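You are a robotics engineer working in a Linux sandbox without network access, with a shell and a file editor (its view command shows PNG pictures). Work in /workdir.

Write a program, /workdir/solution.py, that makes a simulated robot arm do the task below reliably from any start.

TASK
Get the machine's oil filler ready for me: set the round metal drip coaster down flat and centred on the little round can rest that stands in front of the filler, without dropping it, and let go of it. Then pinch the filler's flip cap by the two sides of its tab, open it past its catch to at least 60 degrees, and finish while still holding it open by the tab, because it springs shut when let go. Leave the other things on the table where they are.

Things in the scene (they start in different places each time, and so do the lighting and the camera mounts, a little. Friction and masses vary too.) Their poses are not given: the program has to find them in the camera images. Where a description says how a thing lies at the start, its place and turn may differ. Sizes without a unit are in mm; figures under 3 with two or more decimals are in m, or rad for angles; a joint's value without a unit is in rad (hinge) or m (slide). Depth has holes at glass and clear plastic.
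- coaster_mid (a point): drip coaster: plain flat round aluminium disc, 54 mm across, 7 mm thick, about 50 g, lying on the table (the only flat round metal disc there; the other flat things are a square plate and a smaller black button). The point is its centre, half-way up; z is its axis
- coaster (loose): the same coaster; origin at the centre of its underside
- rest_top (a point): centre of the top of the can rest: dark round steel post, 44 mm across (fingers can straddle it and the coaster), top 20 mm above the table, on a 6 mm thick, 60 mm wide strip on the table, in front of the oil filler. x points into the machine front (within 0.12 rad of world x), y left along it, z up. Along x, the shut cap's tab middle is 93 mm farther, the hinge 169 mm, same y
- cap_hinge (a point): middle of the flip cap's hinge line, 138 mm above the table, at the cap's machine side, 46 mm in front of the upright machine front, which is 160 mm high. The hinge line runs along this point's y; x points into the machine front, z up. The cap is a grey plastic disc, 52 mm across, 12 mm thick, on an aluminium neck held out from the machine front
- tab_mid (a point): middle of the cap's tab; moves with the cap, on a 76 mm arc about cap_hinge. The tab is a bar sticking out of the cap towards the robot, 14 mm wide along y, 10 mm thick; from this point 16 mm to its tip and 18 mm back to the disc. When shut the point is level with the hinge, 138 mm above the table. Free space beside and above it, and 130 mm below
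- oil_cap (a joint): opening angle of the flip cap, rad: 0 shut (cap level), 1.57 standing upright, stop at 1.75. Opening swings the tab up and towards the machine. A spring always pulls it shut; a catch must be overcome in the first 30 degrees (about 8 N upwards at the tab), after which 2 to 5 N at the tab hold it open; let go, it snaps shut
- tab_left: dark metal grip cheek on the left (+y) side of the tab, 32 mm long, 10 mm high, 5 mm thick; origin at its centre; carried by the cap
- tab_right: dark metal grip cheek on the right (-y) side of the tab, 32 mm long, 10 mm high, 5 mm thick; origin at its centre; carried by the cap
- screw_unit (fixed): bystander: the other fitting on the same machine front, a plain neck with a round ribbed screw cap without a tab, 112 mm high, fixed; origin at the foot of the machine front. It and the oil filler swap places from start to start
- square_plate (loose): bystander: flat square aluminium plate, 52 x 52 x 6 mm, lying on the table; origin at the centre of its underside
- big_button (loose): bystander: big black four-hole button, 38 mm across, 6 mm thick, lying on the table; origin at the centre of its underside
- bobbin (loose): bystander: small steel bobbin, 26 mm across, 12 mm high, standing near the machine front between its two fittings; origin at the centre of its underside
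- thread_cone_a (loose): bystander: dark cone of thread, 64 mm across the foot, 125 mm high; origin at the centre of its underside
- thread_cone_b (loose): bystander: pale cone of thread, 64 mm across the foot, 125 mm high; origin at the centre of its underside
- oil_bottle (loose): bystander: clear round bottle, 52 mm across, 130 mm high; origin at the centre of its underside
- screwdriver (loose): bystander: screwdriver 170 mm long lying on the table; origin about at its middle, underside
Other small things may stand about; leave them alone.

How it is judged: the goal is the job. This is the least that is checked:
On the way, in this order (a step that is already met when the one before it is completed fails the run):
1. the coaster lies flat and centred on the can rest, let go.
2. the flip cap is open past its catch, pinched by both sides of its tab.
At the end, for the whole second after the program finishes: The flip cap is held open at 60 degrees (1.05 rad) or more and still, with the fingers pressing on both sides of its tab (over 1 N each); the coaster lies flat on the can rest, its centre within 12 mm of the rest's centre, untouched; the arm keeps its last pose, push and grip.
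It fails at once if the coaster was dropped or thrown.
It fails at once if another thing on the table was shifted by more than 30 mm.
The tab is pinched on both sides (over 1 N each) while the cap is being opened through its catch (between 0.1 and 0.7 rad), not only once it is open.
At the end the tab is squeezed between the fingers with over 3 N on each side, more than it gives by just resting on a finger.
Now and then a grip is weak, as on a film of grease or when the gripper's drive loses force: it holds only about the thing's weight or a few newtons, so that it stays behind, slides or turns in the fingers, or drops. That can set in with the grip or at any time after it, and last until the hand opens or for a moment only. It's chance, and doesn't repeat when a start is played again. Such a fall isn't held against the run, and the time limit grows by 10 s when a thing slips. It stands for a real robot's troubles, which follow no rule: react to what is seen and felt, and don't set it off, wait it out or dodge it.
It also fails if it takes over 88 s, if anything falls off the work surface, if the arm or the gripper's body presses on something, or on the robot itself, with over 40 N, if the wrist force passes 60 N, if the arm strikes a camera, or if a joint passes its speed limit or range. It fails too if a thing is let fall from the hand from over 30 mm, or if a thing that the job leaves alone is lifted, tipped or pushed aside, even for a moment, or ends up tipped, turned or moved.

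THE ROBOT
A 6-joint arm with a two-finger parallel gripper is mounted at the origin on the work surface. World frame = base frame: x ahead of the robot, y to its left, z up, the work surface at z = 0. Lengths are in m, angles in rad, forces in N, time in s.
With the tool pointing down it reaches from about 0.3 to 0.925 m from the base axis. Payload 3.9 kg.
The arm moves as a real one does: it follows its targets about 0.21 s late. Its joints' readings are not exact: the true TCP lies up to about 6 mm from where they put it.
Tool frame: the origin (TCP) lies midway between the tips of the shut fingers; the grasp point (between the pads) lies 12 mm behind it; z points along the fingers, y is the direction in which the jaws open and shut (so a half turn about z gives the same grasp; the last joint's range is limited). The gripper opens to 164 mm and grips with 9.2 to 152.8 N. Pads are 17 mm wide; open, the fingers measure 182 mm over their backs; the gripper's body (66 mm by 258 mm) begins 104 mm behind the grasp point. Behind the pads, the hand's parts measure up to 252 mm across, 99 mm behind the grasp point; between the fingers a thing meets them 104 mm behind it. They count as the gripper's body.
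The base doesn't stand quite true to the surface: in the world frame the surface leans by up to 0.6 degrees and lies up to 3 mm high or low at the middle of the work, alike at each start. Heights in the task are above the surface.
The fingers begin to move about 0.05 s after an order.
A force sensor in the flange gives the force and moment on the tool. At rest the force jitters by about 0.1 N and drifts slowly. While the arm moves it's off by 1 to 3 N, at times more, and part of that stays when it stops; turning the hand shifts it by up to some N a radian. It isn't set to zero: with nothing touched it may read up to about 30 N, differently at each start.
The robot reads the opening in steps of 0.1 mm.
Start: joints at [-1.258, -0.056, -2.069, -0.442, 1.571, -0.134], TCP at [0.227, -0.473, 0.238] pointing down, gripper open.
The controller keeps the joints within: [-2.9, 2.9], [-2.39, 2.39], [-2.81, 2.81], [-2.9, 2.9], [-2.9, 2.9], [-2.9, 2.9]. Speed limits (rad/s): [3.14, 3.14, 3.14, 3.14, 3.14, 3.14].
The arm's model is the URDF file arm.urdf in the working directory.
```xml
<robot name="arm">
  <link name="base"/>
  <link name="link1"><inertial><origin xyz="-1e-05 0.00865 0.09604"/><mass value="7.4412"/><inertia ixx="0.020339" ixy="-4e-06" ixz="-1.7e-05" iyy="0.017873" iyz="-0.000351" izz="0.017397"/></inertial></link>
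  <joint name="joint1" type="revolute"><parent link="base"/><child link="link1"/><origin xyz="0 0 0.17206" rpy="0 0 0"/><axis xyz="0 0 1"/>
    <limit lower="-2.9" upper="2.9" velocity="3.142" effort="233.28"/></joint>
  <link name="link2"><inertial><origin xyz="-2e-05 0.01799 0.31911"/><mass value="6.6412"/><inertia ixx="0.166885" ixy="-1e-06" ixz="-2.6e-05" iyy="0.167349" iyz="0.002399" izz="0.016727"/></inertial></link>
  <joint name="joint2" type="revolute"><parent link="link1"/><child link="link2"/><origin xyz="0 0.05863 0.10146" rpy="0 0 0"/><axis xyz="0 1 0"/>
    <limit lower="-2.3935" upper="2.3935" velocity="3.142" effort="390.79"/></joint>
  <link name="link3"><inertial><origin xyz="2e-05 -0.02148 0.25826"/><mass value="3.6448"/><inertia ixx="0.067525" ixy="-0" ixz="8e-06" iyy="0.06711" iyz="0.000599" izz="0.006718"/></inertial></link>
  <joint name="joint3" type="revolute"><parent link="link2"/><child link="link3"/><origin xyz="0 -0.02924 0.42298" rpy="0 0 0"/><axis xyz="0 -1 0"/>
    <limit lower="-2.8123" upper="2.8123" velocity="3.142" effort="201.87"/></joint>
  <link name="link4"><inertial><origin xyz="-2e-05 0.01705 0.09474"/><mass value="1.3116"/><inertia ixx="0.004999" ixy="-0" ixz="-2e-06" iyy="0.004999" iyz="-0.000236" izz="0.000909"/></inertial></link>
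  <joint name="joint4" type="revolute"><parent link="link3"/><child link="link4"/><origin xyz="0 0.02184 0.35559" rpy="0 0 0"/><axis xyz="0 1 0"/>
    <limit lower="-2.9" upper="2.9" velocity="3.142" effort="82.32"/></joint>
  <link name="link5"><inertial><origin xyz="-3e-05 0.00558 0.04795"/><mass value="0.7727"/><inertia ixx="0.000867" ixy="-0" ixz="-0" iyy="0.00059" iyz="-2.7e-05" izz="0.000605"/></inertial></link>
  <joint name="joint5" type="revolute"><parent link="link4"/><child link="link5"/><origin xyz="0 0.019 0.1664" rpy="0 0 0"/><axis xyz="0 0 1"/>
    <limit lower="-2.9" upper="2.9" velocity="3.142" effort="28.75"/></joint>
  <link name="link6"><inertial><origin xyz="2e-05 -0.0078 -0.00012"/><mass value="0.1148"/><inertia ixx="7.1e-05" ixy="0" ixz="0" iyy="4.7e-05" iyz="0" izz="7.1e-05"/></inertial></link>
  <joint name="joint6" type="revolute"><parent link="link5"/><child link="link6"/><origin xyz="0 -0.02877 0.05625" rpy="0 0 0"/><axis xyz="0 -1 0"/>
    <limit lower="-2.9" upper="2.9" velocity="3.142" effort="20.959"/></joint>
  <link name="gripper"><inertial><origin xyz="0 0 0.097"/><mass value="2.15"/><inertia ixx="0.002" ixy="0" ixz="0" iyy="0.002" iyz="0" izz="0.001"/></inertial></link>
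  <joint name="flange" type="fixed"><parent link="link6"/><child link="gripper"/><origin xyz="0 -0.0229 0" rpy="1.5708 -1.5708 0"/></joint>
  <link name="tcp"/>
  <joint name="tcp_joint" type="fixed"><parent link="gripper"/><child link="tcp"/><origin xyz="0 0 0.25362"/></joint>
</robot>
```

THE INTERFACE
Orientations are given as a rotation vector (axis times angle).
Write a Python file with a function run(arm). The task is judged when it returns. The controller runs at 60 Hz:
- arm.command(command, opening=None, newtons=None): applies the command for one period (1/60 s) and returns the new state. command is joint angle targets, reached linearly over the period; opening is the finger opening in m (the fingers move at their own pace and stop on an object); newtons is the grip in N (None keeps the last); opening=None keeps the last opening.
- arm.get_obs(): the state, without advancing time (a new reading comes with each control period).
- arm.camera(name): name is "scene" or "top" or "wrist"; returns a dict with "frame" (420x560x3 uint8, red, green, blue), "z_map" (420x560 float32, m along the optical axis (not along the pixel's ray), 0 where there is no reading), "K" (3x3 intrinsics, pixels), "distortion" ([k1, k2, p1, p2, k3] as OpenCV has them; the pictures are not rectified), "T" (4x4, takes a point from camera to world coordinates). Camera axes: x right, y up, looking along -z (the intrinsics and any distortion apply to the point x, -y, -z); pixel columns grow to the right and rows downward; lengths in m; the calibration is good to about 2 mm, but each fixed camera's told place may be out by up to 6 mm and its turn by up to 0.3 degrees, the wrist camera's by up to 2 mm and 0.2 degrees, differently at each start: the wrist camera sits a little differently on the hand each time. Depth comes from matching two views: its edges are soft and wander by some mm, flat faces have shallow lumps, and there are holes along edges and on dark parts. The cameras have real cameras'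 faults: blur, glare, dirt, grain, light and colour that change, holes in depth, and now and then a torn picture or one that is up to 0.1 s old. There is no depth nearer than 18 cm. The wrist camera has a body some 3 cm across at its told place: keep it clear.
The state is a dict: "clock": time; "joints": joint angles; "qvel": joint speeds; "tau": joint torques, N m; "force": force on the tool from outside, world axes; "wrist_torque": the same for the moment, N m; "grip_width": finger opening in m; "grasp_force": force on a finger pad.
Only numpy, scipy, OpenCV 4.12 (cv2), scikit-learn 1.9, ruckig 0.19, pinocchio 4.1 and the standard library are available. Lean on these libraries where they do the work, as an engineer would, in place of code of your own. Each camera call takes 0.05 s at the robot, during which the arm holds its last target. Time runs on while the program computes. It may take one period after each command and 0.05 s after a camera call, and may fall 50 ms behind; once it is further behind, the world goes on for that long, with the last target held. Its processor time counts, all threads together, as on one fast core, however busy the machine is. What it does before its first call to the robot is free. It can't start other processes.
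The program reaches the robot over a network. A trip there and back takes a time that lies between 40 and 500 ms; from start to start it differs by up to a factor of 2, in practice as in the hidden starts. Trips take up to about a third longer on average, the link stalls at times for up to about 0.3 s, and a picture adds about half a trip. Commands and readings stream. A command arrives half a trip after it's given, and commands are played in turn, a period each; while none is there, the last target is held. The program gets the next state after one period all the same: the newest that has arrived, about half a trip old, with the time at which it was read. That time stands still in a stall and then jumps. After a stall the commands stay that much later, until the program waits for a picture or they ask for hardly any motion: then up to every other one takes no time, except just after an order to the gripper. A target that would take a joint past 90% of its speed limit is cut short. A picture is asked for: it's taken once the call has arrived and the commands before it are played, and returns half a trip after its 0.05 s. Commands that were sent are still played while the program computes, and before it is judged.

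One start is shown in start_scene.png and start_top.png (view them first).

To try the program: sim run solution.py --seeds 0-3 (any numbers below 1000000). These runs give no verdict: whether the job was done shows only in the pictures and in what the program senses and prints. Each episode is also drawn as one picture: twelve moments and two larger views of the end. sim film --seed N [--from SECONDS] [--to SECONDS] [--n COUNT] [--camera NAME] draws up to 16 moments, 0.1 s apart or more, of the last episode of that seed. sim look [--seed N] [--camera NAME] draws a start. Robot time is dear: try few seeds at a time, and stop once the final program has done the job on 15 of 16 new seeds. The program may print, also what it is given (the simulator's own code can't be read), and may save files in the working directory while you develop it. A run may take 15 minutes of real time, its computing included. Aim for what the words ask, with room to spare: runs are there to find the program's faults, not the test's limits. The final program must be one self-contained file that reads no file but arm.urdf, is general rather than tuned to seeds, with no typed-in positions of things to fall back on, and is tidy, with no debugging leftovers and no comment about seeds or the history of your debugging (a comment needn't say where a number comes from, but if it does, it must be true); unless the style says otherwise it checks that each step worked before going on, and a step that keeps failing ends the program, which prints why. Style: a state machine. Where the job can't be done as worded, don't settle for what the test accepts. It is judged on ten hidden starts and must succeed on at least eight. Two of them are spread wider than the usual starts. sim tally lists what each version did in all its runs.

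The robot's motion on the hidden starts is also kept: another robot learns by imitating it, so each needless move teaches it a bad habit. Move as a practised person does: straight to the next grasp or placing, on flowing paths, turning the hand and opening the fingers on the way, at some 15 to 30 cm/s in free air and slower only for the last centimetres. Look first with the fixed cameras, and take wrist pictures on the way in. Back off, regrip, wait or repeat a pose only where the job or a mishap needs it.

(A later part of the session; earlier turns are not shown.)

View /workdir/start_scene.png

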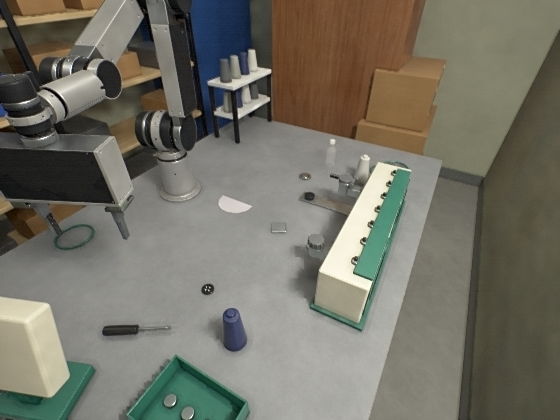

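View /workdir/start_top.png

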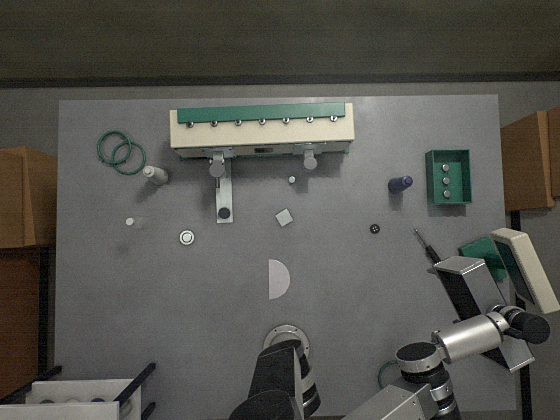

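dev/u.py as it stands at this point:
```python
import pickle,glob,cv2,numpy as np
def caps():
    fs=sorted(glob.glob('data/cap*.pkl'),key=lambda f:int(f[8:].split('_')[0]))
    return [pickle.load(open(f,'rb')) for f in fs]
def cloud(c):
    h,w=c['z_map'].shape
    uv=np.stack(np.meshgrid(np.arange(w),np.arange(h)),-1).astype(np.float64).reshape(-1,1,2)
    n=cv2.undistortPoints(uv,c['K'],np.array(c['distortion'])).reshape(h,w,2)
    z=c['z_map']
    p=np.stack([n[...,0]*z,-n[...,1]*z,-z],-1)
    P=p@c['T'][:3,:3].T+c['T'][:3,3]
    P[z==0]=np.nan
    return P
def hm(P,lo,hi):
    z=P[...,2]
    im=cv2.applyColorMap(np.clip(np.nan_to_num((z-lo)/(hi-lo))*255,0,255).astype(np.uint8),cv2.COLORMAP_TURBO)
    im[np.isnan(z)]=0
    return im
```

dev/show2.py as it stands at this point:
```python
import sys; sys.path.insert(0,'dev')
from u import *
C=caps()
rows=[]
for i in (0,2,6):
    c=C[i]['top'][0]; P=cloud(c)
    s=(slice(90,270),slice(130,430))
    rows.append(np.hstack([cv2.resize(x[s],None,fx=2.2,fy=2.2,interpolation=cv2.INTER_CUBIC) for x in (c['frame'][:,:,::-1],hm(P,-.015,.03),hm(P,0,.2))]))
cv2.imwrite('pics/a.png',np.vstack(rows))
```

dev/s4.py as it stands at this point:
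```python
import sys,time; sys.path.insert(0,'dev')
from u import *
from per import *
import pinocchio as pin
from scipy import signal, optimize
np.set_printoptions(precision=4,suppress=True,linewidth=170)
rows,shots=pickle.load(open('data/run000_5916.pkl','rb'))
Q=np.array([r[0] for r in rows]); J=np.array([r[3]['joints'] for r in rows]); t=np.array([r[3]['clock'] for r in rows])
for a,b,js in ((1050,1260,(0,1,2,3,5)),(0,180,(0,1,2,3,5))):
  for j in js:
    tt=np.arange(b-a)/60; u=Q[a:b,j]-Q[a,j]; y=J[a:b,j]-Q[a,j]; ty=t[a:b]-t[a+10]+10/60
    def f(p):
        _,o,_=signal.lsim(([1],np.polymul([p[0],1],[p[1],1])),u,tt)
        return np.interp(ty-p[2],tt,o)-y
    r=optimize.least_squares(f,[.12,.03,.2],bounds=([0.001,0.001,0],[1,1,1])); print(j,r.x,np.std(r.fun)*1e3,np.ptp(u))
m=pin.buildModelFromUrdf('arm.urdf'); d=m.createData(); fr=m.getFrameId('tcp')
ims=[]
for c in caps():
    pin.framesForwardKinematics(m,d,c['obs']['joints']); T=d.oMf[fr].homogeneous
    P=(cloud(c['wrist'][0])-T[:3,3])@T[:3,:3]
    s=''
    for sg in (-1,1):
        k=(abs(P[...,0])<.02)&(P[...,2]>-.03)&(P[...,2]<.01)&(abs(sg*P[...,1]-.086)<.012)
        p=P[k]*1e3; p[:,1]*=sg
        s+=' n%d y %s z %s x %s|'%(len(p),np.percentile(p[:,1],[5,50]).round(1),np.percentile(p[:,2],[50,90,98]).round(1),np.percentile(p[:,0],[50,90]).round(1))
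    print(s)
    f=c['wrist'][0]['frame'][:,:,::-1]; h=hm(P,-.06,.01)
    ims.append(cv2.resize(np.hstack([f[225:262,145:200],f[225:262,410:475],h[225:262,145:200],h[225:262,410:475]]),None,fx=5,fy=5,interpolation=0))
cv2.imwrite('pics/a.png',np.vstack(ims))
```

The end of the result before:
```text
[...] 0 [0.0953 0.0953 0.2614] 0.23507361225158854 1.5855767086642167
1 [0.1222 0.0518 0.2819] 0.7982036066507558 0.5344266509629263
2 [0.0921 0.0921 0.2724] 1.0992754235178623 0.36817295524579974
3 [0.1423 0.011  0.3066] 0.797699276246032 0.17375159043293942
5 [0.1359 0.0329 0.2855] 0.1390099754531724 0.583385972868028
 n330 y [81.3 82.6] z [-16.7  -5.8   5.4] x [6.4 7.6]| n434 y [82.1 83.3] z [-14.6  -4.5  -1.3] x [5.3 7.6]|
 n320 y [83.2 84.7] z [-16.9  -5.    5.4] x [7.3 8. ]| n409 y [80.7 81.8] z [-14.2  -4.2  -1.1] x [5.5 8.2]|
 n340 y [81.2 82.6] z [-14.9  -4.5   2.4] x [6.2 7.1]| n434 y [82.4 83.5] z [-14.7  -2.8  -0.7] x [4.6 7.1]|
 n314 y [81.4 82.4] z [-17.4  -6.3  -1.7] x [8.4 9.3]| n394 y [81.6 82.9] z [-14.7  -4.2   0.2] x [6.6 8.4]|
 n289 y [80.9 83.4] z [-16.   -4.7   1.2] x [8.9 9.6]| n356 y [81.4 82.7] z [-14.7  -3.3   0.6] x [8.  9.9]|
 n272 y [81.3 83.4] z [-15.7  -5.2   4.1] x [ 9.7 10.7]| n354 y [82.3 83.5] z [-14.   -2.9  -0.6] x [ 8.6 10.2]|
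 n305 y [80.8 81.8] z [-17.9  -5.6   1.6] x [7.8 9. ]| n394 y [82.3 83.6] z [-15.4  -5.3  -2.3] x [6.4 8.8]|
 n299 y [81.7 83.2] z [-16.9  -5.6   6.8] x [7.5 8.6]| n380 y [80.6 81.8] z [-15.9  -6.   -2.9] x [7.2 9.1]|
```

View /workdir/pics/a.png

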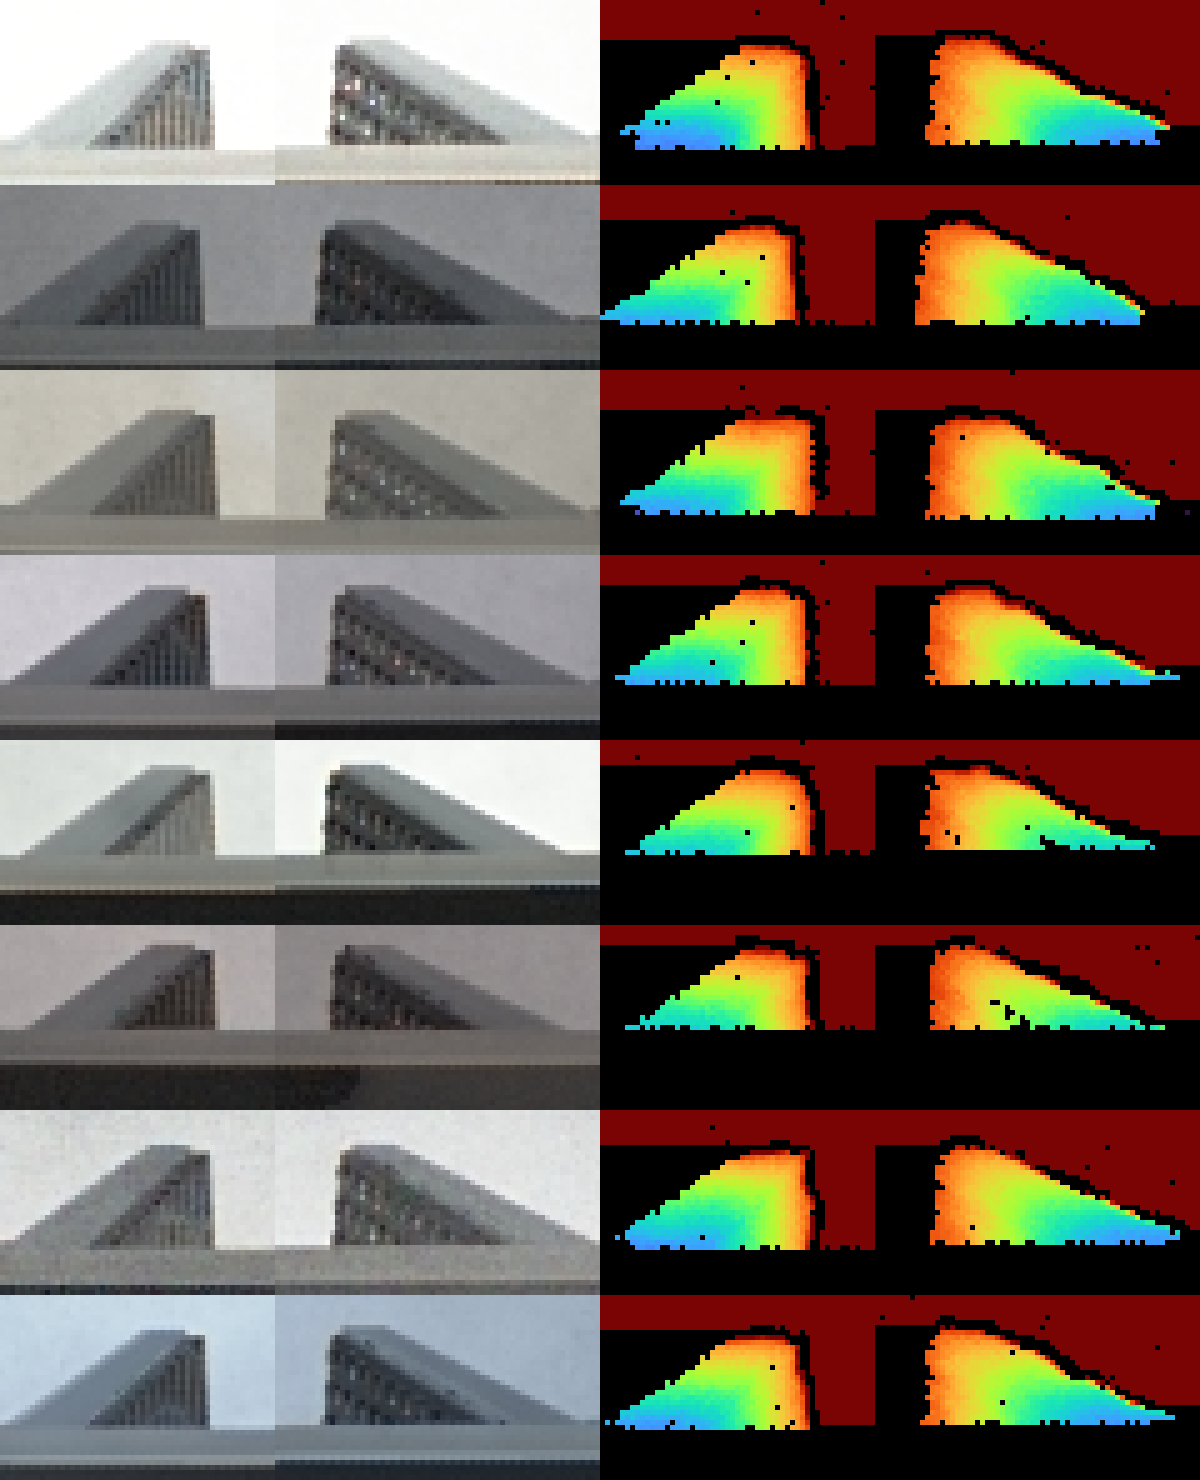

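```bash
cd /workdir; cat > solution.py <<'E'
"""Set the drip coaster on the can rest, then open the oil filler's flip cap and hold it.

The top camera gives the layout; a wrist picture before each grasp or placing gives the
last millimetres. The hand points down throughout, so a pose is (x, y, z, yaw) of the
TCP, and the cap's tab swivels between the pads as they carry it along its arc.
Units are m, rad, N and s. A "height" is measured from the table, a "z" in the world.
"""
from collections import Counter, namedtuple

import cv2
import numpy as np
import pinocchio as pin
import ruckig
from scipy import ndimage
from scipy.interpolate import BSpline

cv2.setNumThreads(1)

# The things.
COASTER_RADIUS, COASTER_THICKNESS = 0.027, 0.007
REST_RADIUS, REST_HEIGHT = 0.022, 0.020
REST_TO_TAB, REST_TO_FRONT = 0.093, 0.215
TAB_LENGTH, TAB_WIDTH, TAB_TO_CAP, TAB_TO_HINGE = 0.032, 0.014, 0.044, 0.076
CAP_RADIUS, CAP_THICKNESS, CAP_TOP = 0.026, 0.012, 0.144
MACHINE_HEIGHT, BOTTLE_HEIGHT = 0.160, 0.130

# The robot.
DT = 1 / 60
PAD_CENTRE = 0.012                   # behind the TCP
BODY_HALF, BODY_ABOVE_TCP = (0.033, 0.129), 0.111
INNER_REACH = 0.38                   # paths bow outwards to keep about this far from the base
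TURN_ARM = 0.18                      # path length that a turn of one radian counts for
SPEED, CREEP_SPEED, ARC_SPEED = 0.28, 0.04, 0.06
ACCELERATION, JERK = 0.7, 5.0
CLEARANCE = 0.025

# The job.
COASTER_OPENING, COASTER_GRIP = 0.076, 15.0
TIP_GAP = 0.0022                     # fingertips above the coaster's underside
CARRY_HEIGHT = 0.06
CENTRED, FLAT = 0.005, np.radians(4)
TAB_OPENING, TAB_GRIP = 0.036, 22.0
PINCH_RADIUS = TAB_TO_HINGE + 0.003
OPEN_ANGLE, OPEN_ENOUGH = np.radians(78), np.radians(67)
SIDE_STIFFNESS = 15e3                # N/m, of the arm with the tab between its fingers
MAX_TRIES = 5

Disc = namedtuple("Disc", "xy z height tilt")  # centre, z, height and tilt of a top face


class StepFailed(Exception):
    """A step did not work; `resume` is the state that tries to put it right."""

    def __init__(self, why, resume):
        super().__init__(why)
        self.resume = resume


def axes(yaw):
    """The forward and left unit vectors of a heading, as rows."""
    return np.array([[np.cos(yaw), np.sin(yaw)], [-np.sin(yaw), np.cos(yaw)]])


def square_grid(half, cell):
    """Offsets (x, y) of the cells of a square grid about its centre; rows run along x."""
    n = round(half / cell)
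    return np.dstack(np.mgrid[-n:n + 1, -n:n + 1] * cell)


def fit_plane(xy, z):
    """Coefficients (a, b, c) of z = a x + b y + c, ignoring outliers."""
    terms = np.c_[xy, np.ones(len(z))]
    error = z - np.median(z)
    for _ in range(5):
        keep = abs(error) <= 3 * np.median(abs(error))
        plane = np.linalg.lstsq(terms[keep], z[keep], rcond=None)[0]
        error = z - terms @ plane
    return plane


# ---------------------------------------------------------------------------- seeing

class View:
    """One picture as world points, with their heights above the table seen in it."""

    _rays = {}

    def __init__(self, shot):
        self.K, self.T = shot["K"], shot["T"]
        self.distortion = np.asarray(shot["distortion"], float)
        self.grey = cv2.cvtColor(shot["frame"], cv2.COLOR_RGB2GRAY).astype(np.float32)
        depth = np.where(shot["z_map"] > 0, shot["z_map"], np.nan).astype(np.float32)
        self.xyz = cv2.transform(self._pixel_rays(depth.shape) * depth[..., None], self.T[:3])
        self.xy = self.xyz[..., :2]
        p = self.xyz[::4, ::4].reshape(-1, 3)
        p = p[(abs(p[:, 2]) < 0.03) & (p[:, 0] > 0.1) & (np.hypot(p[:, 0], p[:, 1]) < 0.8)]
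        self.table = fit_plane(p[:, :2], p[:, 2]) if len(p) > 100 else np.zeros(3)
        self.height = (self.xyz[..., 2] - self.table_z(self.xy)).astype(np.float32)

    def _pixel_rays(self, shape):
        key = self.K.tobytes()
        if key not in self._rays:
            pixels = np.dstack(np.indices(shape, np.float32)[::-1]).reshape(-1, 1, 2)
            n = cv2.undistortPoints(pixels, self.K, self.distortion).reshape(*shape, 2)
            self._rays[key] = np.dstack([n[..., 0], -n[..., 1], np.full(shape, -1, np.float32)])
        return self._rays[key]

    def table_z(self, xy):
        return xy @ self.table[:2] + self.table[2]

    def plan(self, image, grid, height):
        """`image` resampled at the points of a regular xy grid held `height` above the table."""
        corners = grid[[0, 1, 0], [0, 0, 1]]
        origin, down, across = np.c_[corners, self.table_z(corners) + height, np.ones(3)]
        to_world = np.c_[across - origin, down - origin, origin]
        to_camera = np.diag([1, -1, -1]) @ np.linalg.solve(self.T, to_world)[:3]
        maps = cv2.initUndistortRectifyMap(self.K, self.distortion, np.linalg.inv(to_camera),
                                           np.eye(3), grid.shape[1::-1], cv2.CV_32FC1)
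        return cv2.remap(image, *maps, cv2.INTER_LINEAR, borderMode=cv2.BORDER_REPLICATE)


def find_filler(view):
    """The rest's xy and the machine's yaw from a picture of the whole table, or None."""
    tall = (view.height > MACHINE_HEIGHT - 0.01) & (view.height < 0.2) & (view.xy[..., 0] > 0.35)
    labels, count = ndimage.label(ndimage.binary_opening(tall, np.ones((3, 3))))
    if not count:
        return None
    top = view.xy[labels == 1 + np.bincount(labels.ravel())[1:].argmax()]
    yaw = (np.radians(cv2.minAreaRect(top)[2]) + np.pi / 4) % (np.pi / 2) - np.pi / 4
    (front, right), (_, left) = np.percentile(top @ axes(yaw).T, [1, 99], axis=0)
    x, y = np.moveaxis(view.xy @ axes(yaw).T, -1, 0)
    alongside = (y > right + 0.01) & (y < left - 0.01)
    face = alongside & (abs(x - front) < 0.015) & (abs(view.height - MACHINE_HEIGHT / 2) < 0.05)
    cap_x = front - REST_TO_FRONT + REST_TO_TAB + TAB_TO_CAP
    cap = alongside & (abs(x - cap_x) < 0.03) & (abs(view.height - CAP_TOP) < 0.014)
    if face.sum() < 100 or cap.sum() < 40:
        return None
    rest = np.array([front - REST_TO_FRONT, np.median(y[cap])]) @ axes(yaw)
    post = view.xy[abs(view.height - REST_HEIGHT - 0.002) < 0.008]
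    for _ in range(3):
        near = post[np.linalg.norm(post - rest, axis=1) < REST_RADIUS + 0.012]
        if len(near) < 25:
            return None
        rest = near.mean(axis=0)
    dx, dy = cv2.fitLine(view.xy[face], cv2.DIST_HUBER, 0.003, 1e-4, 1e-4).ravel()[:2]
    return rest.astype(float), float(np.arctan(-dx / dy))


def find_coasters(view, rest):
    """Flat round things of the coaster's size as (xy, height), the most convincing first."""
    cell = 0.002
    grid = np.dstack(np.mgrid[0.15:0.78:cell, -0.62:0.62:cell])
    offsets = square_grid(0.045, cell)
    radius = np.linalg.norm(offsets, axis=-1)
    double_angle = 2 * np.arctan2(offsets[..., 1], offsets[..., 0])

    def ring_mean(image, inner, outer, weight=1):
        ring = (radius >= inner) & (radius <= outer)
        return cv2.filter2D(image, -1, (ring * weight / ring.sum()).astype(np.float32))

    def roundness(image, noise, inner, outer):
        """How well the edges in a ring about each cell run round that cell, up to 1."""
        gx, gy = (cv2.Sobel(cv2.GaussianBlur(image, (0, 0), 1), -1, *d) for d in ((0, 1), (1, 0)))
        power = gx * gx + gy * gy
        power += max(4 * np.median(power[::4, ::4]), noise ** 2)
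        return (ring_mean((gx * gx - gy * gy) / power, inner, outer, np.cos(double_angle))
                + ring_mean(2 * gx * gy / power, inner, outer, np.sin(double_angle)))

    grey = view.plan(view.grey, grid, COASTER_THICKNESS)
    height = cv2.medianBlur(np.clip(np.nan_to_num(view.height), -0.01, 0.05), 3)
    height = view.plan(height, grid, COASTER_THICKNESS)
    rim = COASTER_RADIUS - 0.003, COASTER_RADIUS + 0.003
    score = np.maximum(roundness(grey, 4, *rim), roundness(height, 0.003, *rim))
    score += 0.4 * roundness(grey, 4, 0.008, 0.022)
    top = ring_mean(height, 0, 0.02)
    step = top - ring_mean(height, 0.033, 0.045)
    bare_rest = (np.linalg.norm(grid - rest, axis=-1) < 0.035) & (top < REST_HEIGHT + 0.004)
    peaks = (score == ndimage.maximum_filter(score, 21)) & (score > 0.6)
    peaks &= (step > 0.002) & (top < 0.032) & ~bare_rest
    order = np.argsort(-(score - 20 * abs(step - COASTER_THICKNESS))[peaks])
    return list(zip(grid[peaks][order], np.maximum(top[peaks][order], COASTER_THICKNESS)))


def find_obstacles(view):
    """Rows (x, y, height) for whatever stands on the table, leaving the robot out."""
    robot = ndimage.binary_dilation(view.height > 0.215, iterations=5)
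    height = cv2.medianBlur(np.where(robot, 0, np.nan_to_num(view.height)).astype(np.float32), 5)
    solid = (height > 0.012) & np.isfinite(view.height)
    points = np.c_[view.xy[solid], height[solid]][::3]
    # Clear things leave a hole in the depth that covers both their foot and their middle.
    hole = ndimage.binary_opening(np.isnan(view.height) & ~robot, np.ones((4, 4))).astype(np.float32)
    grid = np.dstack(np.mgrid[0.1:0.85:0.006, -0.7:0.7:0.006])
    clear = grid[(view.plan(hole, grid, 0.02) > 0.5) & (view.plan(hole, grid, 0.06) > 0.5)]
    points = np.r_[points, np.c_[clear, np.full(len(clear), BOTTLE_HEIGHT)]]
    return points[np.linalg.norm(points[:, :2], axis=1) > 0.18]


def find_neighbours(view, centre):
    """Rows (x, y, height) for the things, however flat, close around the coaster."""
    height = cv2.medianBlur(np.nan_to_num(view.height), 5)
    distance = np.linalg.norm(view.xy - centre, axis=-1)
    near = (abs(height - 0.016) < 0.012) & (abs(height - view.height) < 0.002)
    near &= (distance > COASTER_RADIUS + 0.005) & (distance < 0.09)
    return np.c_[view.xy[near], height[near]][::10]


def disc_outline(radius):
    return lambda p: np.linalg.norm(p, axis=-1) - radius


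def cap_outline(yaw):
    """Signed distance to the outline of the shut cap and its tab, about the cap's centre."""
    def distance(p):
        from_tab = abs(p @ axes(yaw).T + [TAB_TO_CAP, 0]) - [TAB_LENGTH / 2, TAB_WIDTH / 2]
        return np.minimum(disc_outline(CAP_RADIUS)(p), from_tab.max(axis=-1))
    return distance


def fit_face(view, outline, size, guess, height, reach=0.02, least_seen=0.5):
    """Match a flat top face of known outline to a wrist picture's depth; a Disc, or None.

    Cells level with the face vote for it and lower cells against it. Holes in the depth
    and things that hide the face do not vote.
    """
    cell, band, drop = 0.0005, 0.005, COASTER_THICKNESS / 2
    offsets = square_grid(size + band, cell)
    edge = outline(offsets)
    inside, around, core = edge < 0, (edge >= 0) & (edge < band), edge < -band
    template = inside.astype(np.float32) - around
    grid = guess + square_grid(size + band + reach, cell)
    face, headroom = np.array([0, 0, height]), 3 * drop
    for _ in range(2):
        seen = view.plan(view.height, grid, height)
        above = seen - grid @ face[:2] - face[2]
        vote = ((above > -drop) & (above < headroom)).astype(np.float32) - (above < -drop)
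        score = cv2.GaussianBlur(cv2.matchTemplate(vote, template, cv2.TM_CCORR), (0, 0), 2)
        row, column = np.unravel_index(score.argmax(), score.shape)
        window = np.s_[row:row + len(edge), column:column + len(edge)]
        centre = grid[window][0, 0] - offsets[0, 0]
        on_face = core & (vote[window] > 0)
        if on_face.sum() < 0.5 * least_seen * core.sum():
            return None
        face = fit_plane(grid[window][on_face][::7], seen[window][on_face][::7])
        height, headroom = face @ [*centre, 1], drop
    vote = vote[window]
    covered = (vote[inside] > 0).sum()
    misfit = ((vote[inside] < 0).sum() + (vote[around] > 0).sum()) / covered
    if covered < least_seen * inside.sum() or misfit > 0.11:
        return None
    return Disc(centre, view.table_z(centre) + height, height, np.hypot(*face[:2]))


def fit_disc(view, radius, guess, height, **options):
    return fit_face(view, disc_outline(radius), radius, guess, height, **options)


def camera_side_error(view, pose, opening):
    """How far to the left of their true places the wrist camera puts the two fingers."""
    p = view.xyz[abs(view.xyz[..., 2] - pose[2] - 0.015) < 0.015]
    x, y = ((p[:, :2] - pose[:2]) @ axes(pose[3]).T).T
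    fingers = [y[(abs(x) < 0.015) & (abs(y - side * opening / 2) < 0.012)] for side in (1, -1)]
    if min(map(len, fingers)) < 40:
        return 0.0
    return (np.percentile(fingers[0], 25) + np.percentile(fingers[1], 75)) / 2


def cap_angle(view, hinge, yaw):
    """The cap's opening angle from the points of its top face, or None if it is not seen."""
    p = view.xyz[view.xyz[..., 2] > hinge[2] + CAP_THICKNESS / 4] - hinge
    x, y = (p[:, :2] @ axes(yaw).T).T
    radius = np.hypot(x, p[:, 2])
    on_cap = (abs(y) < 0.015) & (radius > 0.02) & (radius < 0.05) & (x < 0.02)
    if on_cap.sum() < 50:
        return None
    angles = np.arctan2(p[on_cap, 2], -x[on_cap]) - np.arcsin(CAP_THICKNESS / 2 / radius[on_cap])
    return float(np.median(angles))


# ---------------------------------------------------------------------------- moving

def curve(*poses):
    """Poses along a smooth curve from the first pose to the last, drawn towards the others."""
    degree = min(2, len(poses) - 1)
    knots = np.r_[[0] * degree, np.linspace(0, 1, len(poses) - degree + 1), [1] * degree]
    return BSpline(knots, np.array(poses), degree)(np.linspace(0, 1, 241))


def raised(pose, z):
    return np.array([pose[0], pose[1], max(pose[2], z), pose[3]])


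def clearance(poses, obstacles):
    """For each pose, the gap between the obstacles and the fingers or the hand's body."""
    poses = np.atleast_2d(poses)
    if not len(obstacles):
        return np.full(len(poses), np.inf)
    dx, dy, dz = (poses[:, None, i] - obstacles[:, i] for i in range(3))
    cos, sin = np.cos(poses[:, 3:]), np.sin(poses[:, 3:])
    x, y = abs(dx * cos + dy * sin), abs(dy * cos - dx * sin)
    boxes = [((COASTER_RADIUS, 0), -TIP_GAP), ((0.012, COASTER_OPENING / 2 + 0.012), 0),
             (BODY_HALF, BODY_ABOVE_TCP)]
    gaps = [np.maximum(np.maximum(x - half[0], y - half[1]), dz + above) for half, above in boxes]
    return np.min(gaps, axis=(0, 2))


def route(start, goal, obstacles):
    """The lowest smooth path from start to goal that keeps clear of the obstacles."""
    wanted = min(CLEARANCE, 0.9 * clearance([start, goal], obstacles).min())
    paths = []
    for z in np.arange(CARRY_HEIGHT, 0.31, 0.04):
        ends = [raised(start, z), raised(goal, z)]
        middle = (ends[0] + ends[1]) / 2
        bow = INNER_REACH / np.linalg.norm(middle[:2])
        middle[:2] *= max(bow, 1)
        via = [ends[0]] * int(start[2] < z - 0.01) + [middle] + [ends[1]] * int(goal[2] < z - 0.02)
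        path = curve(start, *via, goal)
        gap = clearance(path[::6], obstacles).min()
        if gap >= wanted:
            return path
        paths.append((gap, path))
    return max(paths, key=lambda entry: entry[0])[1]


class Robot:
    """Streams TCP poses to the arm and keeps its latest state."""

    def __init__(self, arm):
        self.arm = arm
        self.model = pin.buildModelFromUrdf("arm.urdf")
        self.data = self.model.createData()
        self.tcp = self.model.getFrameId("tcp")
        self.state = arm.get_obs()
        self.joints = np.array(self.state["joints"])
        self.pose = self.actual_pose()
        self.opening = self.grip = None

    def _forward(self, joints):
        pin.framesForwardKinematics(self.model, self.data, joints)
        return self.data.oMf[self.tcp]

    def actual_pose(self):
        tcp = self._forward(self.state["joints"])
        return np.r_[tcp.translation, np.arctan2(tcp.rotation[1, 0], tcp.rotation[0, 0])]

    def send(self, pose):
        """Command one period, aiming at `pose`."""
        rotation = pin.rpy.rpyToMatrix(np.pi, 0, pose[3])
        joints = self.joints
        for _ in range(10):
            tcp = self._forward(joints)
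            error = np.r_[pose[:3] - tcp.translation, pin.log3(rotation @ tcp.rotation.T)]
            if np.linalg.norm(error) < 1e-6:
                break
            jacobian = pin.computeFrameJacobian(self.model, self.data, joints, self.tcp,
                                                pin.LOCAL_WORLD_ALIGNED)
            joints = joints + np.linalg.solve(jacobian, error)
        if np.linalg.norm(error) > 1e-4 or (abs(joints) > self.model.upperPositionLimit - 0.02).any():
            raise StepFailed(f"pose {pose.round(3)} is out of reach", None)
        self.joints, self.pose = joints, pose
        self.state = self.arm.command(joints, self.opening, self.grip)

    def follow(self, path, speed=SPEED, creep=0.0, stop_if=None, shift=None):
        """Follow a path, its last `creep` metres slowly; False if `stop_if` cut it short.

        `shift` gives, each period, an offset to add to the path.
        """
        steps = np.linalg.norm(np.diff(path, axis=0) * [1, 1, 1, TURN_ARM], axis=1)
        along = np.r_[0, np.cumsum(steps)]
        legs = [(along[-1], 0, CREEP_SPEED if creep else speed)]
        if creep and along[-1] > creep + 0.01:
            legs.insert(0, (along[-1] - creep, CREEP_SPEED, speed))
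        timing, now, out = ruckig.Ruckig(1, DT), ruckig.InputParameter(1), ruckig.OutputParameter(1)
        now.max_acceleration, now.max_jerk = [ACCELERATION], [JERK]
        for end, end_speed, top_speed in legs:
            now.target_position, now.target_velocity, now.max_velocity = [end], [end_speed], [top_speed]
            result, stopped = ruckig.Result.Working, False
            while result == ruckig.Result.Working:
                if stop_if and not stopped and stop_if():
                    stopped = True
                    now.control_interface, now.target_velocity = ruckig.ControlInterface.Velocity, [0]
                result = timing.update(now, out)
                out.pass_to_input(now)
                pose = np.array([np.interp(out.new_position[0], along, column) for column in path.T])
                self.send(pose + shift() if shift else pose)
            if stopped:
                return False
        return True

    def wait(self, until, at_least=0.0, at_most=2.0):
        """Hold the target until the condition is met; False if it is not met in time."""
        for period in range(round(at_most / DT)):
            if period * DT >= at_least and until():
                return True
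            self.send(self.pose)
        return False

    def within(self, distance):
        return np.linalg.norm(self.actual_pose()[:3] - self.pose[:3]) < distance

    def picture(self, camera):
        """A view from a camera, taken once the lagging arm has about caught up."""
        if camera == "wrist":
            self.wait(lambda: self.within(0.012), at_least=0.3)
        view = View(self.arm.camera(camera))
        self.state = self.arm.get_obs()
        return view

    def close(self, newtons):
        """Shut the fingers and wait until they press on something or meet."""
        self.opening, self.grip = 0.0, newtons
        widths = {}

        def stalled():
            widths[self.state["clock"]] = self.state["grip_width"]
            recent = list(widths.values())[-3:]
            return len(recent) == 3 and np.ptp(recent) < 3e-4 and recent[-1] < widths[min(widths)] - 0.003

        self.wait(stalled)

    def release(self, opening):
        """Open the fingers and wait until they are seen to be well on their way."""
        width = self.state["grip_width"]
        self.opening = opening
        return self.wait(lambda: self.state["grip_width"] > min(width + 0.004, opening - 0.002))

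    def holds(self, width, tolerance):
        return abs(self.state["grip_width"] - width) < tolerance


# ---------------------------------------------------------------------------- the job

class Job:
    """The state machine: each state is a method that returns the next state."""

    def __init__(self, arm):
        self.robot = Robot(arm)
        self.home = self.robot.pose
        self.rest = self.yaw = self.obstacles = None
        self.candidates = []         # where the coaster may lie, as (xy, height)
        self.coaster = self.coaster_pose = self.hinge = None
        self.free_force = np.zeros(3)
        self.side_shift = 0.0

    def run(self):
        state, failures = self.survey, Counter()
        while state:
            try:
                state = state()
            except StepFailed as failure:
                failures[state.__name__] += 1
                if not failure.resume or failures[state.__name__] >= MAX_TRIES:
                    print(f"Giving up in {state.__name__}: {failure}")
                    return
                print(f"{state.__name__}: {failure}; going on with {failure.resume.__name__}")
                state = failure.resume

    # -- helpers

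    def load(self):
        """The force on the hand from what it touches."""
        return self.robot.state["force"] - self.free_force

    def look(self, measure):
        """What `measure` makes of a wrist picture, with a second picture if it finds nothing."""
        for _ in range(2):
            view = self.robot.picture("wrist")
            found = measure(view)
            if found is not None:
                break
        self.free_force = self.robot.state["force"].copy()
        return view, found

    def obstacles_around(self, xy):
        return self.obstacles[np.linalg.norm(self.obstacles[:, :2] - xy, axis=1) > COASTER_RADIUS + 0.012]

    def grasp_yaw(self, xy, z, obstacles, preferred):
        """The yaw nearest to the preferred one that leaves the hand room at the coaster."""
        yaws = self.yaw + np.radians(np.arange(-90, 91, 7.5))
        room = clearance(np.c_[np.tile([*xy, z], (len(yaws), 1)), yaws], obstacles)
        return yaws[np.argmax(np.minimum(room, CLEARANCE) - 0.006 * abs(yaws - preferred))]

    def has_coaster(self):
        return self.robot.holds(2 * COASTER_RADIUS, 0.004)

    def has_tab(self):
        return self.robot.holds(TAB_WIDTH, 0.005)

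    def firm(self):
        return self.robot.state["grasp_force"] > 0.4 * self.robot.grip

    def arc_pose(self, angle):
        """The pose that puts the pads on the tab when the cap is open by `angle`."""
        xy = self.hinge[:2] - PINCH_RADIUS * np.cos(angle) * axes(self.yaw)[0]
        return np.r_[xy, self.hinge[2] + PINCH_RADIUS * np.sin(angle) - PAD_CENTRE, self.yaw]

    def arc(self, start, end):
        return np.array([self.arc_pose(angle) for angle in np.linspace(start, end, 80)])

    def yield_sideways(self):
        """An offset that slowly gives way to the tab's side push, so that both pads press alike."""
        left = axes(self.yaw)[1]
        self.side_shift += 0.9 * DT * (self.load()[:2] @ left) / SIDE_STIFFNESS
        return np.r_[self.side_shift * left, 0, 0]

    # -- the coaster

    def survey(self):
        view = self.robot.picture("top")
        filler = find_filler(view)
        if filler is None:
            raise StepFailed("the oil filler and its rest are not to be seen", self.survey)
        self.rest, self.yaw = filler
        self.obstacles = find_obstacles(view)
        self.candidates = find_coasters(view, self.rest)[:2]
        if not self.candidates:
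            raise StepFailed("the coaster is not to be seen", self.survey)
        return self.approach_coaster

    def approach_coaster(self):
        robot = self.robot
        xy, height = self.candidates.pop(0)
        obstacles = self.obstacles_around(xy)
        yaw = self.grasp_yaw(xy, height - COASTER_THICKNESS, obstacles, self.yaw)
        robot.opening = COASTER_OPENING
        lookout = np.r_[xy - 0.015 * axes(yaw)[0], height + 0.068, yaw]
        robot.follow(route(robot.pose, lookout, obstacles))
        view, self.coaster = self.look(lambda v: fit_disc(v, COASTER_RADIUS, xy, height))
        if self.coaster is None:
            raise StepFailed("what lies here is not the coaster",
                             self.approach_coaster if self.candidates else self.survey_again)
        self.obstacles = self.obstacles_around(self.coaster.xy)
        z = self.coaster.z - COASTER_THICKNESS + TIP_GAP
        nearby = np.r_[self.obstacles, find_neighbours(view, self.coaster.xy)]
        self.coaster_pose = np.r_[self.coaster.xy, z, self.grasp_yaw(self.coaster.xy, z, nearby, yaw)]
        return self.grasp_coaster

    def grasp_coaster(self):
        robot, goal = self.robot, self.coaster_pose
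        path = curve(robot.pose, raised(goal, goal[2] + 0.04), raised(goal, goal[2] + 0.02), goal)
        if not robot.follow(path, creep=0.01, stop_if=lambda: self.load()[2] > 10):
            raise StepFailed("the fingers met something on the way down", self.search)
        robot.wait(lambda: robot.within(0.008), at_least=0.2)
        robot.close(COASTER_GRIP)
        if not self.has_coaster():
            raise StepFailed("the fingers missed the coaster", self.search)
        return self.carry_coaster

    def carry_coaster(self):
        """To a place just short of the rest, from where both it and the coaster can be seen."""
        robot = self.robot
        side = np.clip((robot.pose[:2] - self.rest) @ axes(self.yaw)[1], -0.03, 0.03)
        lookout = np.r_[self.rest + np.array([-0.05, side]) @ axes(self.yaw), CARRY_HEIGHT, self.yaw]
        robot.follow(route(robot.pose, lookout, self.obstacles), stop_if=lambda: not self.has_coaster())
        if not self.has_coaster():
            raise StepFailed("the coaster slipped out of the fingers", self.search)
        return self.place_coaster

    def place_coaster(self):
        robot = self.robot
        view, rest = self.look(lambda v: fit_disc(v, REST_RADIUS, self.rest, REST_HEIGHT, reach=0.025))
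        if not self.has_coaster():
            raise StepFailed("the coaster slipped out of the fingers", self.search)
        if rest is None:
            raise StepFailed("the rest is not to be seen", self.place_coaster)
        self.rest = rest.xy
        tcp = (view.T @ self.camera_to_tcp)[:3]
        top = np.r_[tcp[:2], tcp[2] + COASTER_THICKNESS - TIP_GAP]
        held = fit_disc(view, COASTER_RADIUS, top[:2], top[2] - view.table_z(top[:2]),
                        reach=0.008, least_seen=0.25)
        if held is not None:
            top = np.r_[held.xy, held.z]
        goal = np.r_[tcp + np.r_[rest.xy, rest.z + COASTER_THICKNESS - 0.0004] - top, self.yaw]
        path = curve(robot.pose, raised(goal, goal[2] + 0.03), raised(goal, goal[2] + 0.012), goal)
        robot.follow(path, creep=0.008, stop_if=lambda: self.load()[2] > 8 or not self.has_coaster())
        for _ in range(8):
            robot.wait(lambda: self.load()[2] > 2 or robot.within(0.00015))
            if not self.has_coaster():
                raise StepFailed("the coaster slipped out of the fingers", self.search)
            if self.load()[2] > 2:
                break
            robot.follow(curve(robot.pose, robot.pose - [0, 0, 0.0008, 0]))
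        if not robot.release(COASTER_OPENING):
            raise StepFailed("the fingers do not open", None)
        return self.inspect

    def search(self):
        """Find the coaster again after a mishap, from above the place where it was lost."""
        robot = self.robot
        robot.release(COASTER_OPENING)
        lost = robot.actual_pose()
        lookout = np.r_[lost[:2] - 0.03 * axes(lost[3])[0], 0.17, lost[3]]
        robot.follow(route(robot.pose, lookout, self.obstacles))
        _, found = self.look(lambda v: find_coasters(v, self.rest)[:2] or None)
        if found is None:
            raise StepFailed("the coaster is not near the hand", self.survey_again)
        self.candidates = found
        return self.approach_coaster

    def survey_again(self):
        """Take the arm out of the top camera's way."""
        self.robot.follow(route(self.robot.pose, self.home, self.obstacles))
        self.robot.wait(lambda: self.robot.within(0.02))
        return self.survey

    # -- the cap

    def inspect(self):
        """Rise to the tab's level; one picture from there checks the coaster and finds the tab."""
        robot, (ahead, left) = self.robot, axes(self.yaw)
        lookout = np.r_[self.rest + 0.012 * ahead, 0.135, self.yaw]
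        robot.opening = COASTER_OPENING
        robot.follow(curve(robot.pose, raised(robot.pose, 0.1), lookout))

        def measure(view):
            coaster = fit_disc(view, COASTER_RADIUS, self.rest, REST_HEIGHT + COASTER_THICKNESS)
            cap = fit_face(view, cap_outline(self.yaw), TAB_TO_CAP + TAB_LENGTH / 2,
                           self.rest + (REST_TO_TAB + TAB_TO_CAP) * ahead, CAP_TOP, reach=0.012)
            return (coaster, cap) if coaster and cap else None

        view, found = self.look(measure)
        if found is None:
            raise StepFailed("the coaster is not seen on the rest", self.search)
        coaster, cap = found
        offset = np.linalg.norm(coaster.xy - self.rest)
        if offset > CENTRED or coaster.tilt > FLAT:
            self.candidates = [(coaster.xy, coaster.height)]
            raise StepFailed("the coaster is not flat and centred", self.approach_coaster)
        print(f"The coaster lies on the rest, {offset * 1000:.1f} mm off centre.")
        error = camera_side_error(view, robot.pose, robot.state["grip_width"])
        self.hinge = np.r_[cap.xy + (TAB_TO_HINGE - TAB_TO_CAP) * ahead - error * left,
                           cap.z - CAP_THICKNESS / 2]
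        return self.pinch_tab

    def pinch_tab(self):
        robot, goal = self.robot, self.arc_pose(0)
        robot.opening = TAB_OPENING
        robot.follow(curve(robot.pose, goal), creep=0.008)
        robot.wait(lambda: robot.within(0.008), at_least=0.2)
        robot.close(TAB_GRIP)
        if not self.has_tab():
            raise StepFailed("the fingers missed the tab", self.inspect)
        self.side_shift = 0.0
        return self.open_cap

    def open_cap(self):
        robot = self.robot
        robot.follow(self.arc(0, OPEN_ANGLE), ARC_SPEED, shift=self.yield_sideways,
                     stop_if=lambda: not self.has_tab())
        return self.confirm

    def confirm(self):
        view = self.robot.picture("wrist")
        print(cap_angle(view, self.hinge, self.yaw), self.side_shift, self.load())
        self.robot.wait(lambda: False, at_most=1.0)


def run(arm):
    Job(arm).run()
E
python - <<'E'
import re
s=open('/workdir/solution.py').read()
s=s.replace("        tcp = (view.T @ self.camera_to_tcp)[:3]\n","        tcp = robot.tcp_seen_from(view)\n")
s=s.replace('''    def send(self, pose):''','''    def tcp_seen_from(self, view):
        return self.actual_pose()[:3]

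    def send(self, pose):''')
open('/workdir/solution.py','w').write(s)
E
cat > dev/t3.py <<'E'
import sys,time; sys.path.insert(0,'dev'); sys.path.insert(0,'.')
from u import caps,pickle,hm
from solution import *
np.set_printoptions(precision=4,suppress=True,linewidth=150)
ims=[]
for i,c in enumerate(caps()):
    t=time.time(); v=View(c['top'][0]); f=find_filler(v); t1=time.time(); ob=find_obstacles(v); t2=time.time(); cs=find_coasters(v,f[0]); t3=time.time()
    xy=cs[0][0]; ob=ob[np.linalg.norm(ob[:,:2]-xy,axis=1)>.039]
    p=route(np.array([.227,-.473,.238,-1.12]),np.r_[xy,.075,f[1]],ob); t4=time.time()
    print(i,f,len(ob),[(a,round(float(b),4)) for a,b in cs],'%.3f %.3f %.3f %.3f'%(t1-t,t2-t1,t3-t2,t4-t3),clearance(np.r_[xy,0,f[1]],ob),p[::60,2])
    im=np.zeros((450,700,3),np.uint8); px=lambda q:(int(350-q[1]*500),int(450-q[0]*500))
    for q in ob: cv2.circle(im,px(q),1,(255-int(q[2]*1200),100,int(q[2]*1200)),-1)
    for q in p: cv2.circle(im,px(q),1,(0,255,0),-1)
    ims.append(im)
cv2.imwrite('pics/a.png',np.vstack([np.hstack(ims[i:i+2]) for i in (0,2,4,6)]))
rows,shots=pickle.load(open('data/run000_5916.pkl','rb'))
V=[View(s[3]) for s in shots if s[0]=='wrist']
t=time.time();print(fit_disc(V[0],.027,np.array([.538,.25]),.007),fit_disc(V[1],.027,np.array([.538,.25]),.007),time.time()-t)
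print(fit_disc(V[2],.022,np.array([.49,-.135]),.02),fit_disc(V[2],.027,np.array([.44,-.129]),.065,reach=.008,least_seen=.25))
print(fit_disc(V[3],.027,np.array([.49,-.135]),.027),fit_face(V[3],cap_outline(-.1216),.06,np.array([.623,-.151]),.144,reach=.012))
for v in V: print(find_coasters(v,np.array([.487,-.134])))
E
python dev/t3.py
```

View /workdir/pics/a.png

```text
0 (array([ 0.4914, -0.1363]), -0.12049062550067902) 5222 [(array([0.538, 0.25 ]), 0.0089), (array([ 0.442, -0.354]), 0.007), (array([ 0.424, -0.034]), 0.007)] 0.057 0.011 0.100 0.014 [0.082] [0.238  0.1973 0.1565 0.1157 0.075 ]
1 (array([ 0.4614, -0.0656]), 0.10993833094835281) 4832 [(array([ 0.504, -0.272]), 0.0072), (array([0.418, 0.024]), 0.007), (array([0.446, 0.37 ]), 0.007)] 0.021 0.011 0.079 0.007 [0.035] [0.238  0.1973 0.1565 0.1157 0.075 ]
2 (array([ 0.4214, -0.2263]), -0.09973402321338654) 4842 [(array([ 0.506, -0.002]), 0.007), (array([0.514, 0.3  ]), 0.007)] 0.020 0.010 0.082 0.005 [0.0344] [0.238  0.1973 0.1565 0.1157 0.075 ]
3 (array([ 0.4214, -0.2594]), 0.015903549268841743) 4909 [(array([ 0.474, -0.092]), 0.007), (array([0.454, 0.368]), 0.007)] 0.016 0.010 0.081 0.011 [0.0259] [0.238  0.1973 0.1565 0.1157 0.075 ]
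4 (array([ 0.4677, -0.1671]), -0.10374648869037628) 4902 [(array([0.458, 0.418]), 0.007), (array([ 0.47 , -0.384]), 0.007), (array([0.44, 0.02]), 0.007), (array([ 0.596, -0.004]), 0.007), (array([0.206, 0.036]), 0.007)] 0.022 0.012 0.083 0.006 [-0.019] [0.238  0.1973 0.1565 0.1157 0.075 ]
5 (array([0.4759, 0.2235]), -0.05225105956196785) 4990 [(array([ 0.368, -0.242]), 0.0071), (array([0.53 , 0.344]), 0.007), (array([0.596, 0.016]), 0.007), (array([0.458, 0.002]), 0.007)] 0.018 0.010 0.084 0.010 [0.1565] [0.238  0.1973 0.1565 0.1157 0.075 ]
6 (array([0.4614, 0.2341]), -0.030900077894330025) 9895 [(array([ 0.41 , -0.128]), 0.0083), (array([ 0.438, -0.322]), 0.007)] 0.016 0.011 0.081 0.029 [0.1389] [0.238  0.1973 0.1565 0.1157 0.075 ]
7 (array([ 0.4696, -0.2063]), -0.06097586452960968) 5071 [(array([ 0.454, -0.106]), 0.0079), (array([0.49 , 0.368]), 0.007), (array([ 0.516, -0.312]), 0.007)] 0.017 0.010 0.078 0.005 [0.0308] [0.238  0.1973 0.1565 0.1157 0.075 ]
Disc(xy=array([0.531 , 0.2515]), z=np.float64(0.005923940004270364), height=np.float64(0.007495851450355829), tilt=np.float64(0.003971135791473776)) Disc(xy=array([0.531 , 0.2515]), z=np.float64(0.0059134578942042285), height=np.float64(0.007509064807217261), tilt=np.float64(0.003209534457139203)) 0.0163877010345459
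Disc(xy=array([ 0.4875, -0.134 ]), z=np.float64(0.02041633075593969), height=np.float64(0.01995005113467331), tilt=np.float64(0.005287834803246378)) Disc(xy=array([ 0.4425, -0.1285]), z=np.float64(0.06656206257760901), height=np.float64(0.06653626566504742), tilt=np.float64(0.02477900878120644))
Disc(xy=array([ 0.4885, -0.1335]), z=np.float64(0.027905808526529723), height=np.float64(0.027391366781346307), tilt=np.float64(0.0057307744433226756)) Disc(xy=array([ 0.622, -0.148]), z=np.float64(0.14678032627536017), height=np.float64(0.1449699127398961), tilt=np.float64(0.0038369681688788537))
[(array([0.532, 0.25 ]), np.float32(0.007425687))]
[(array([0.53, 0.25]), np.float32(0.0073556323)), (array([0.644, 0.464]), np.float32(0.024223037))]
[]
[(array([ 0.442, -0.352]), np.float32(0.007)), (array([ 0.628, -0.402]), np.float32(0.026802072))]
```

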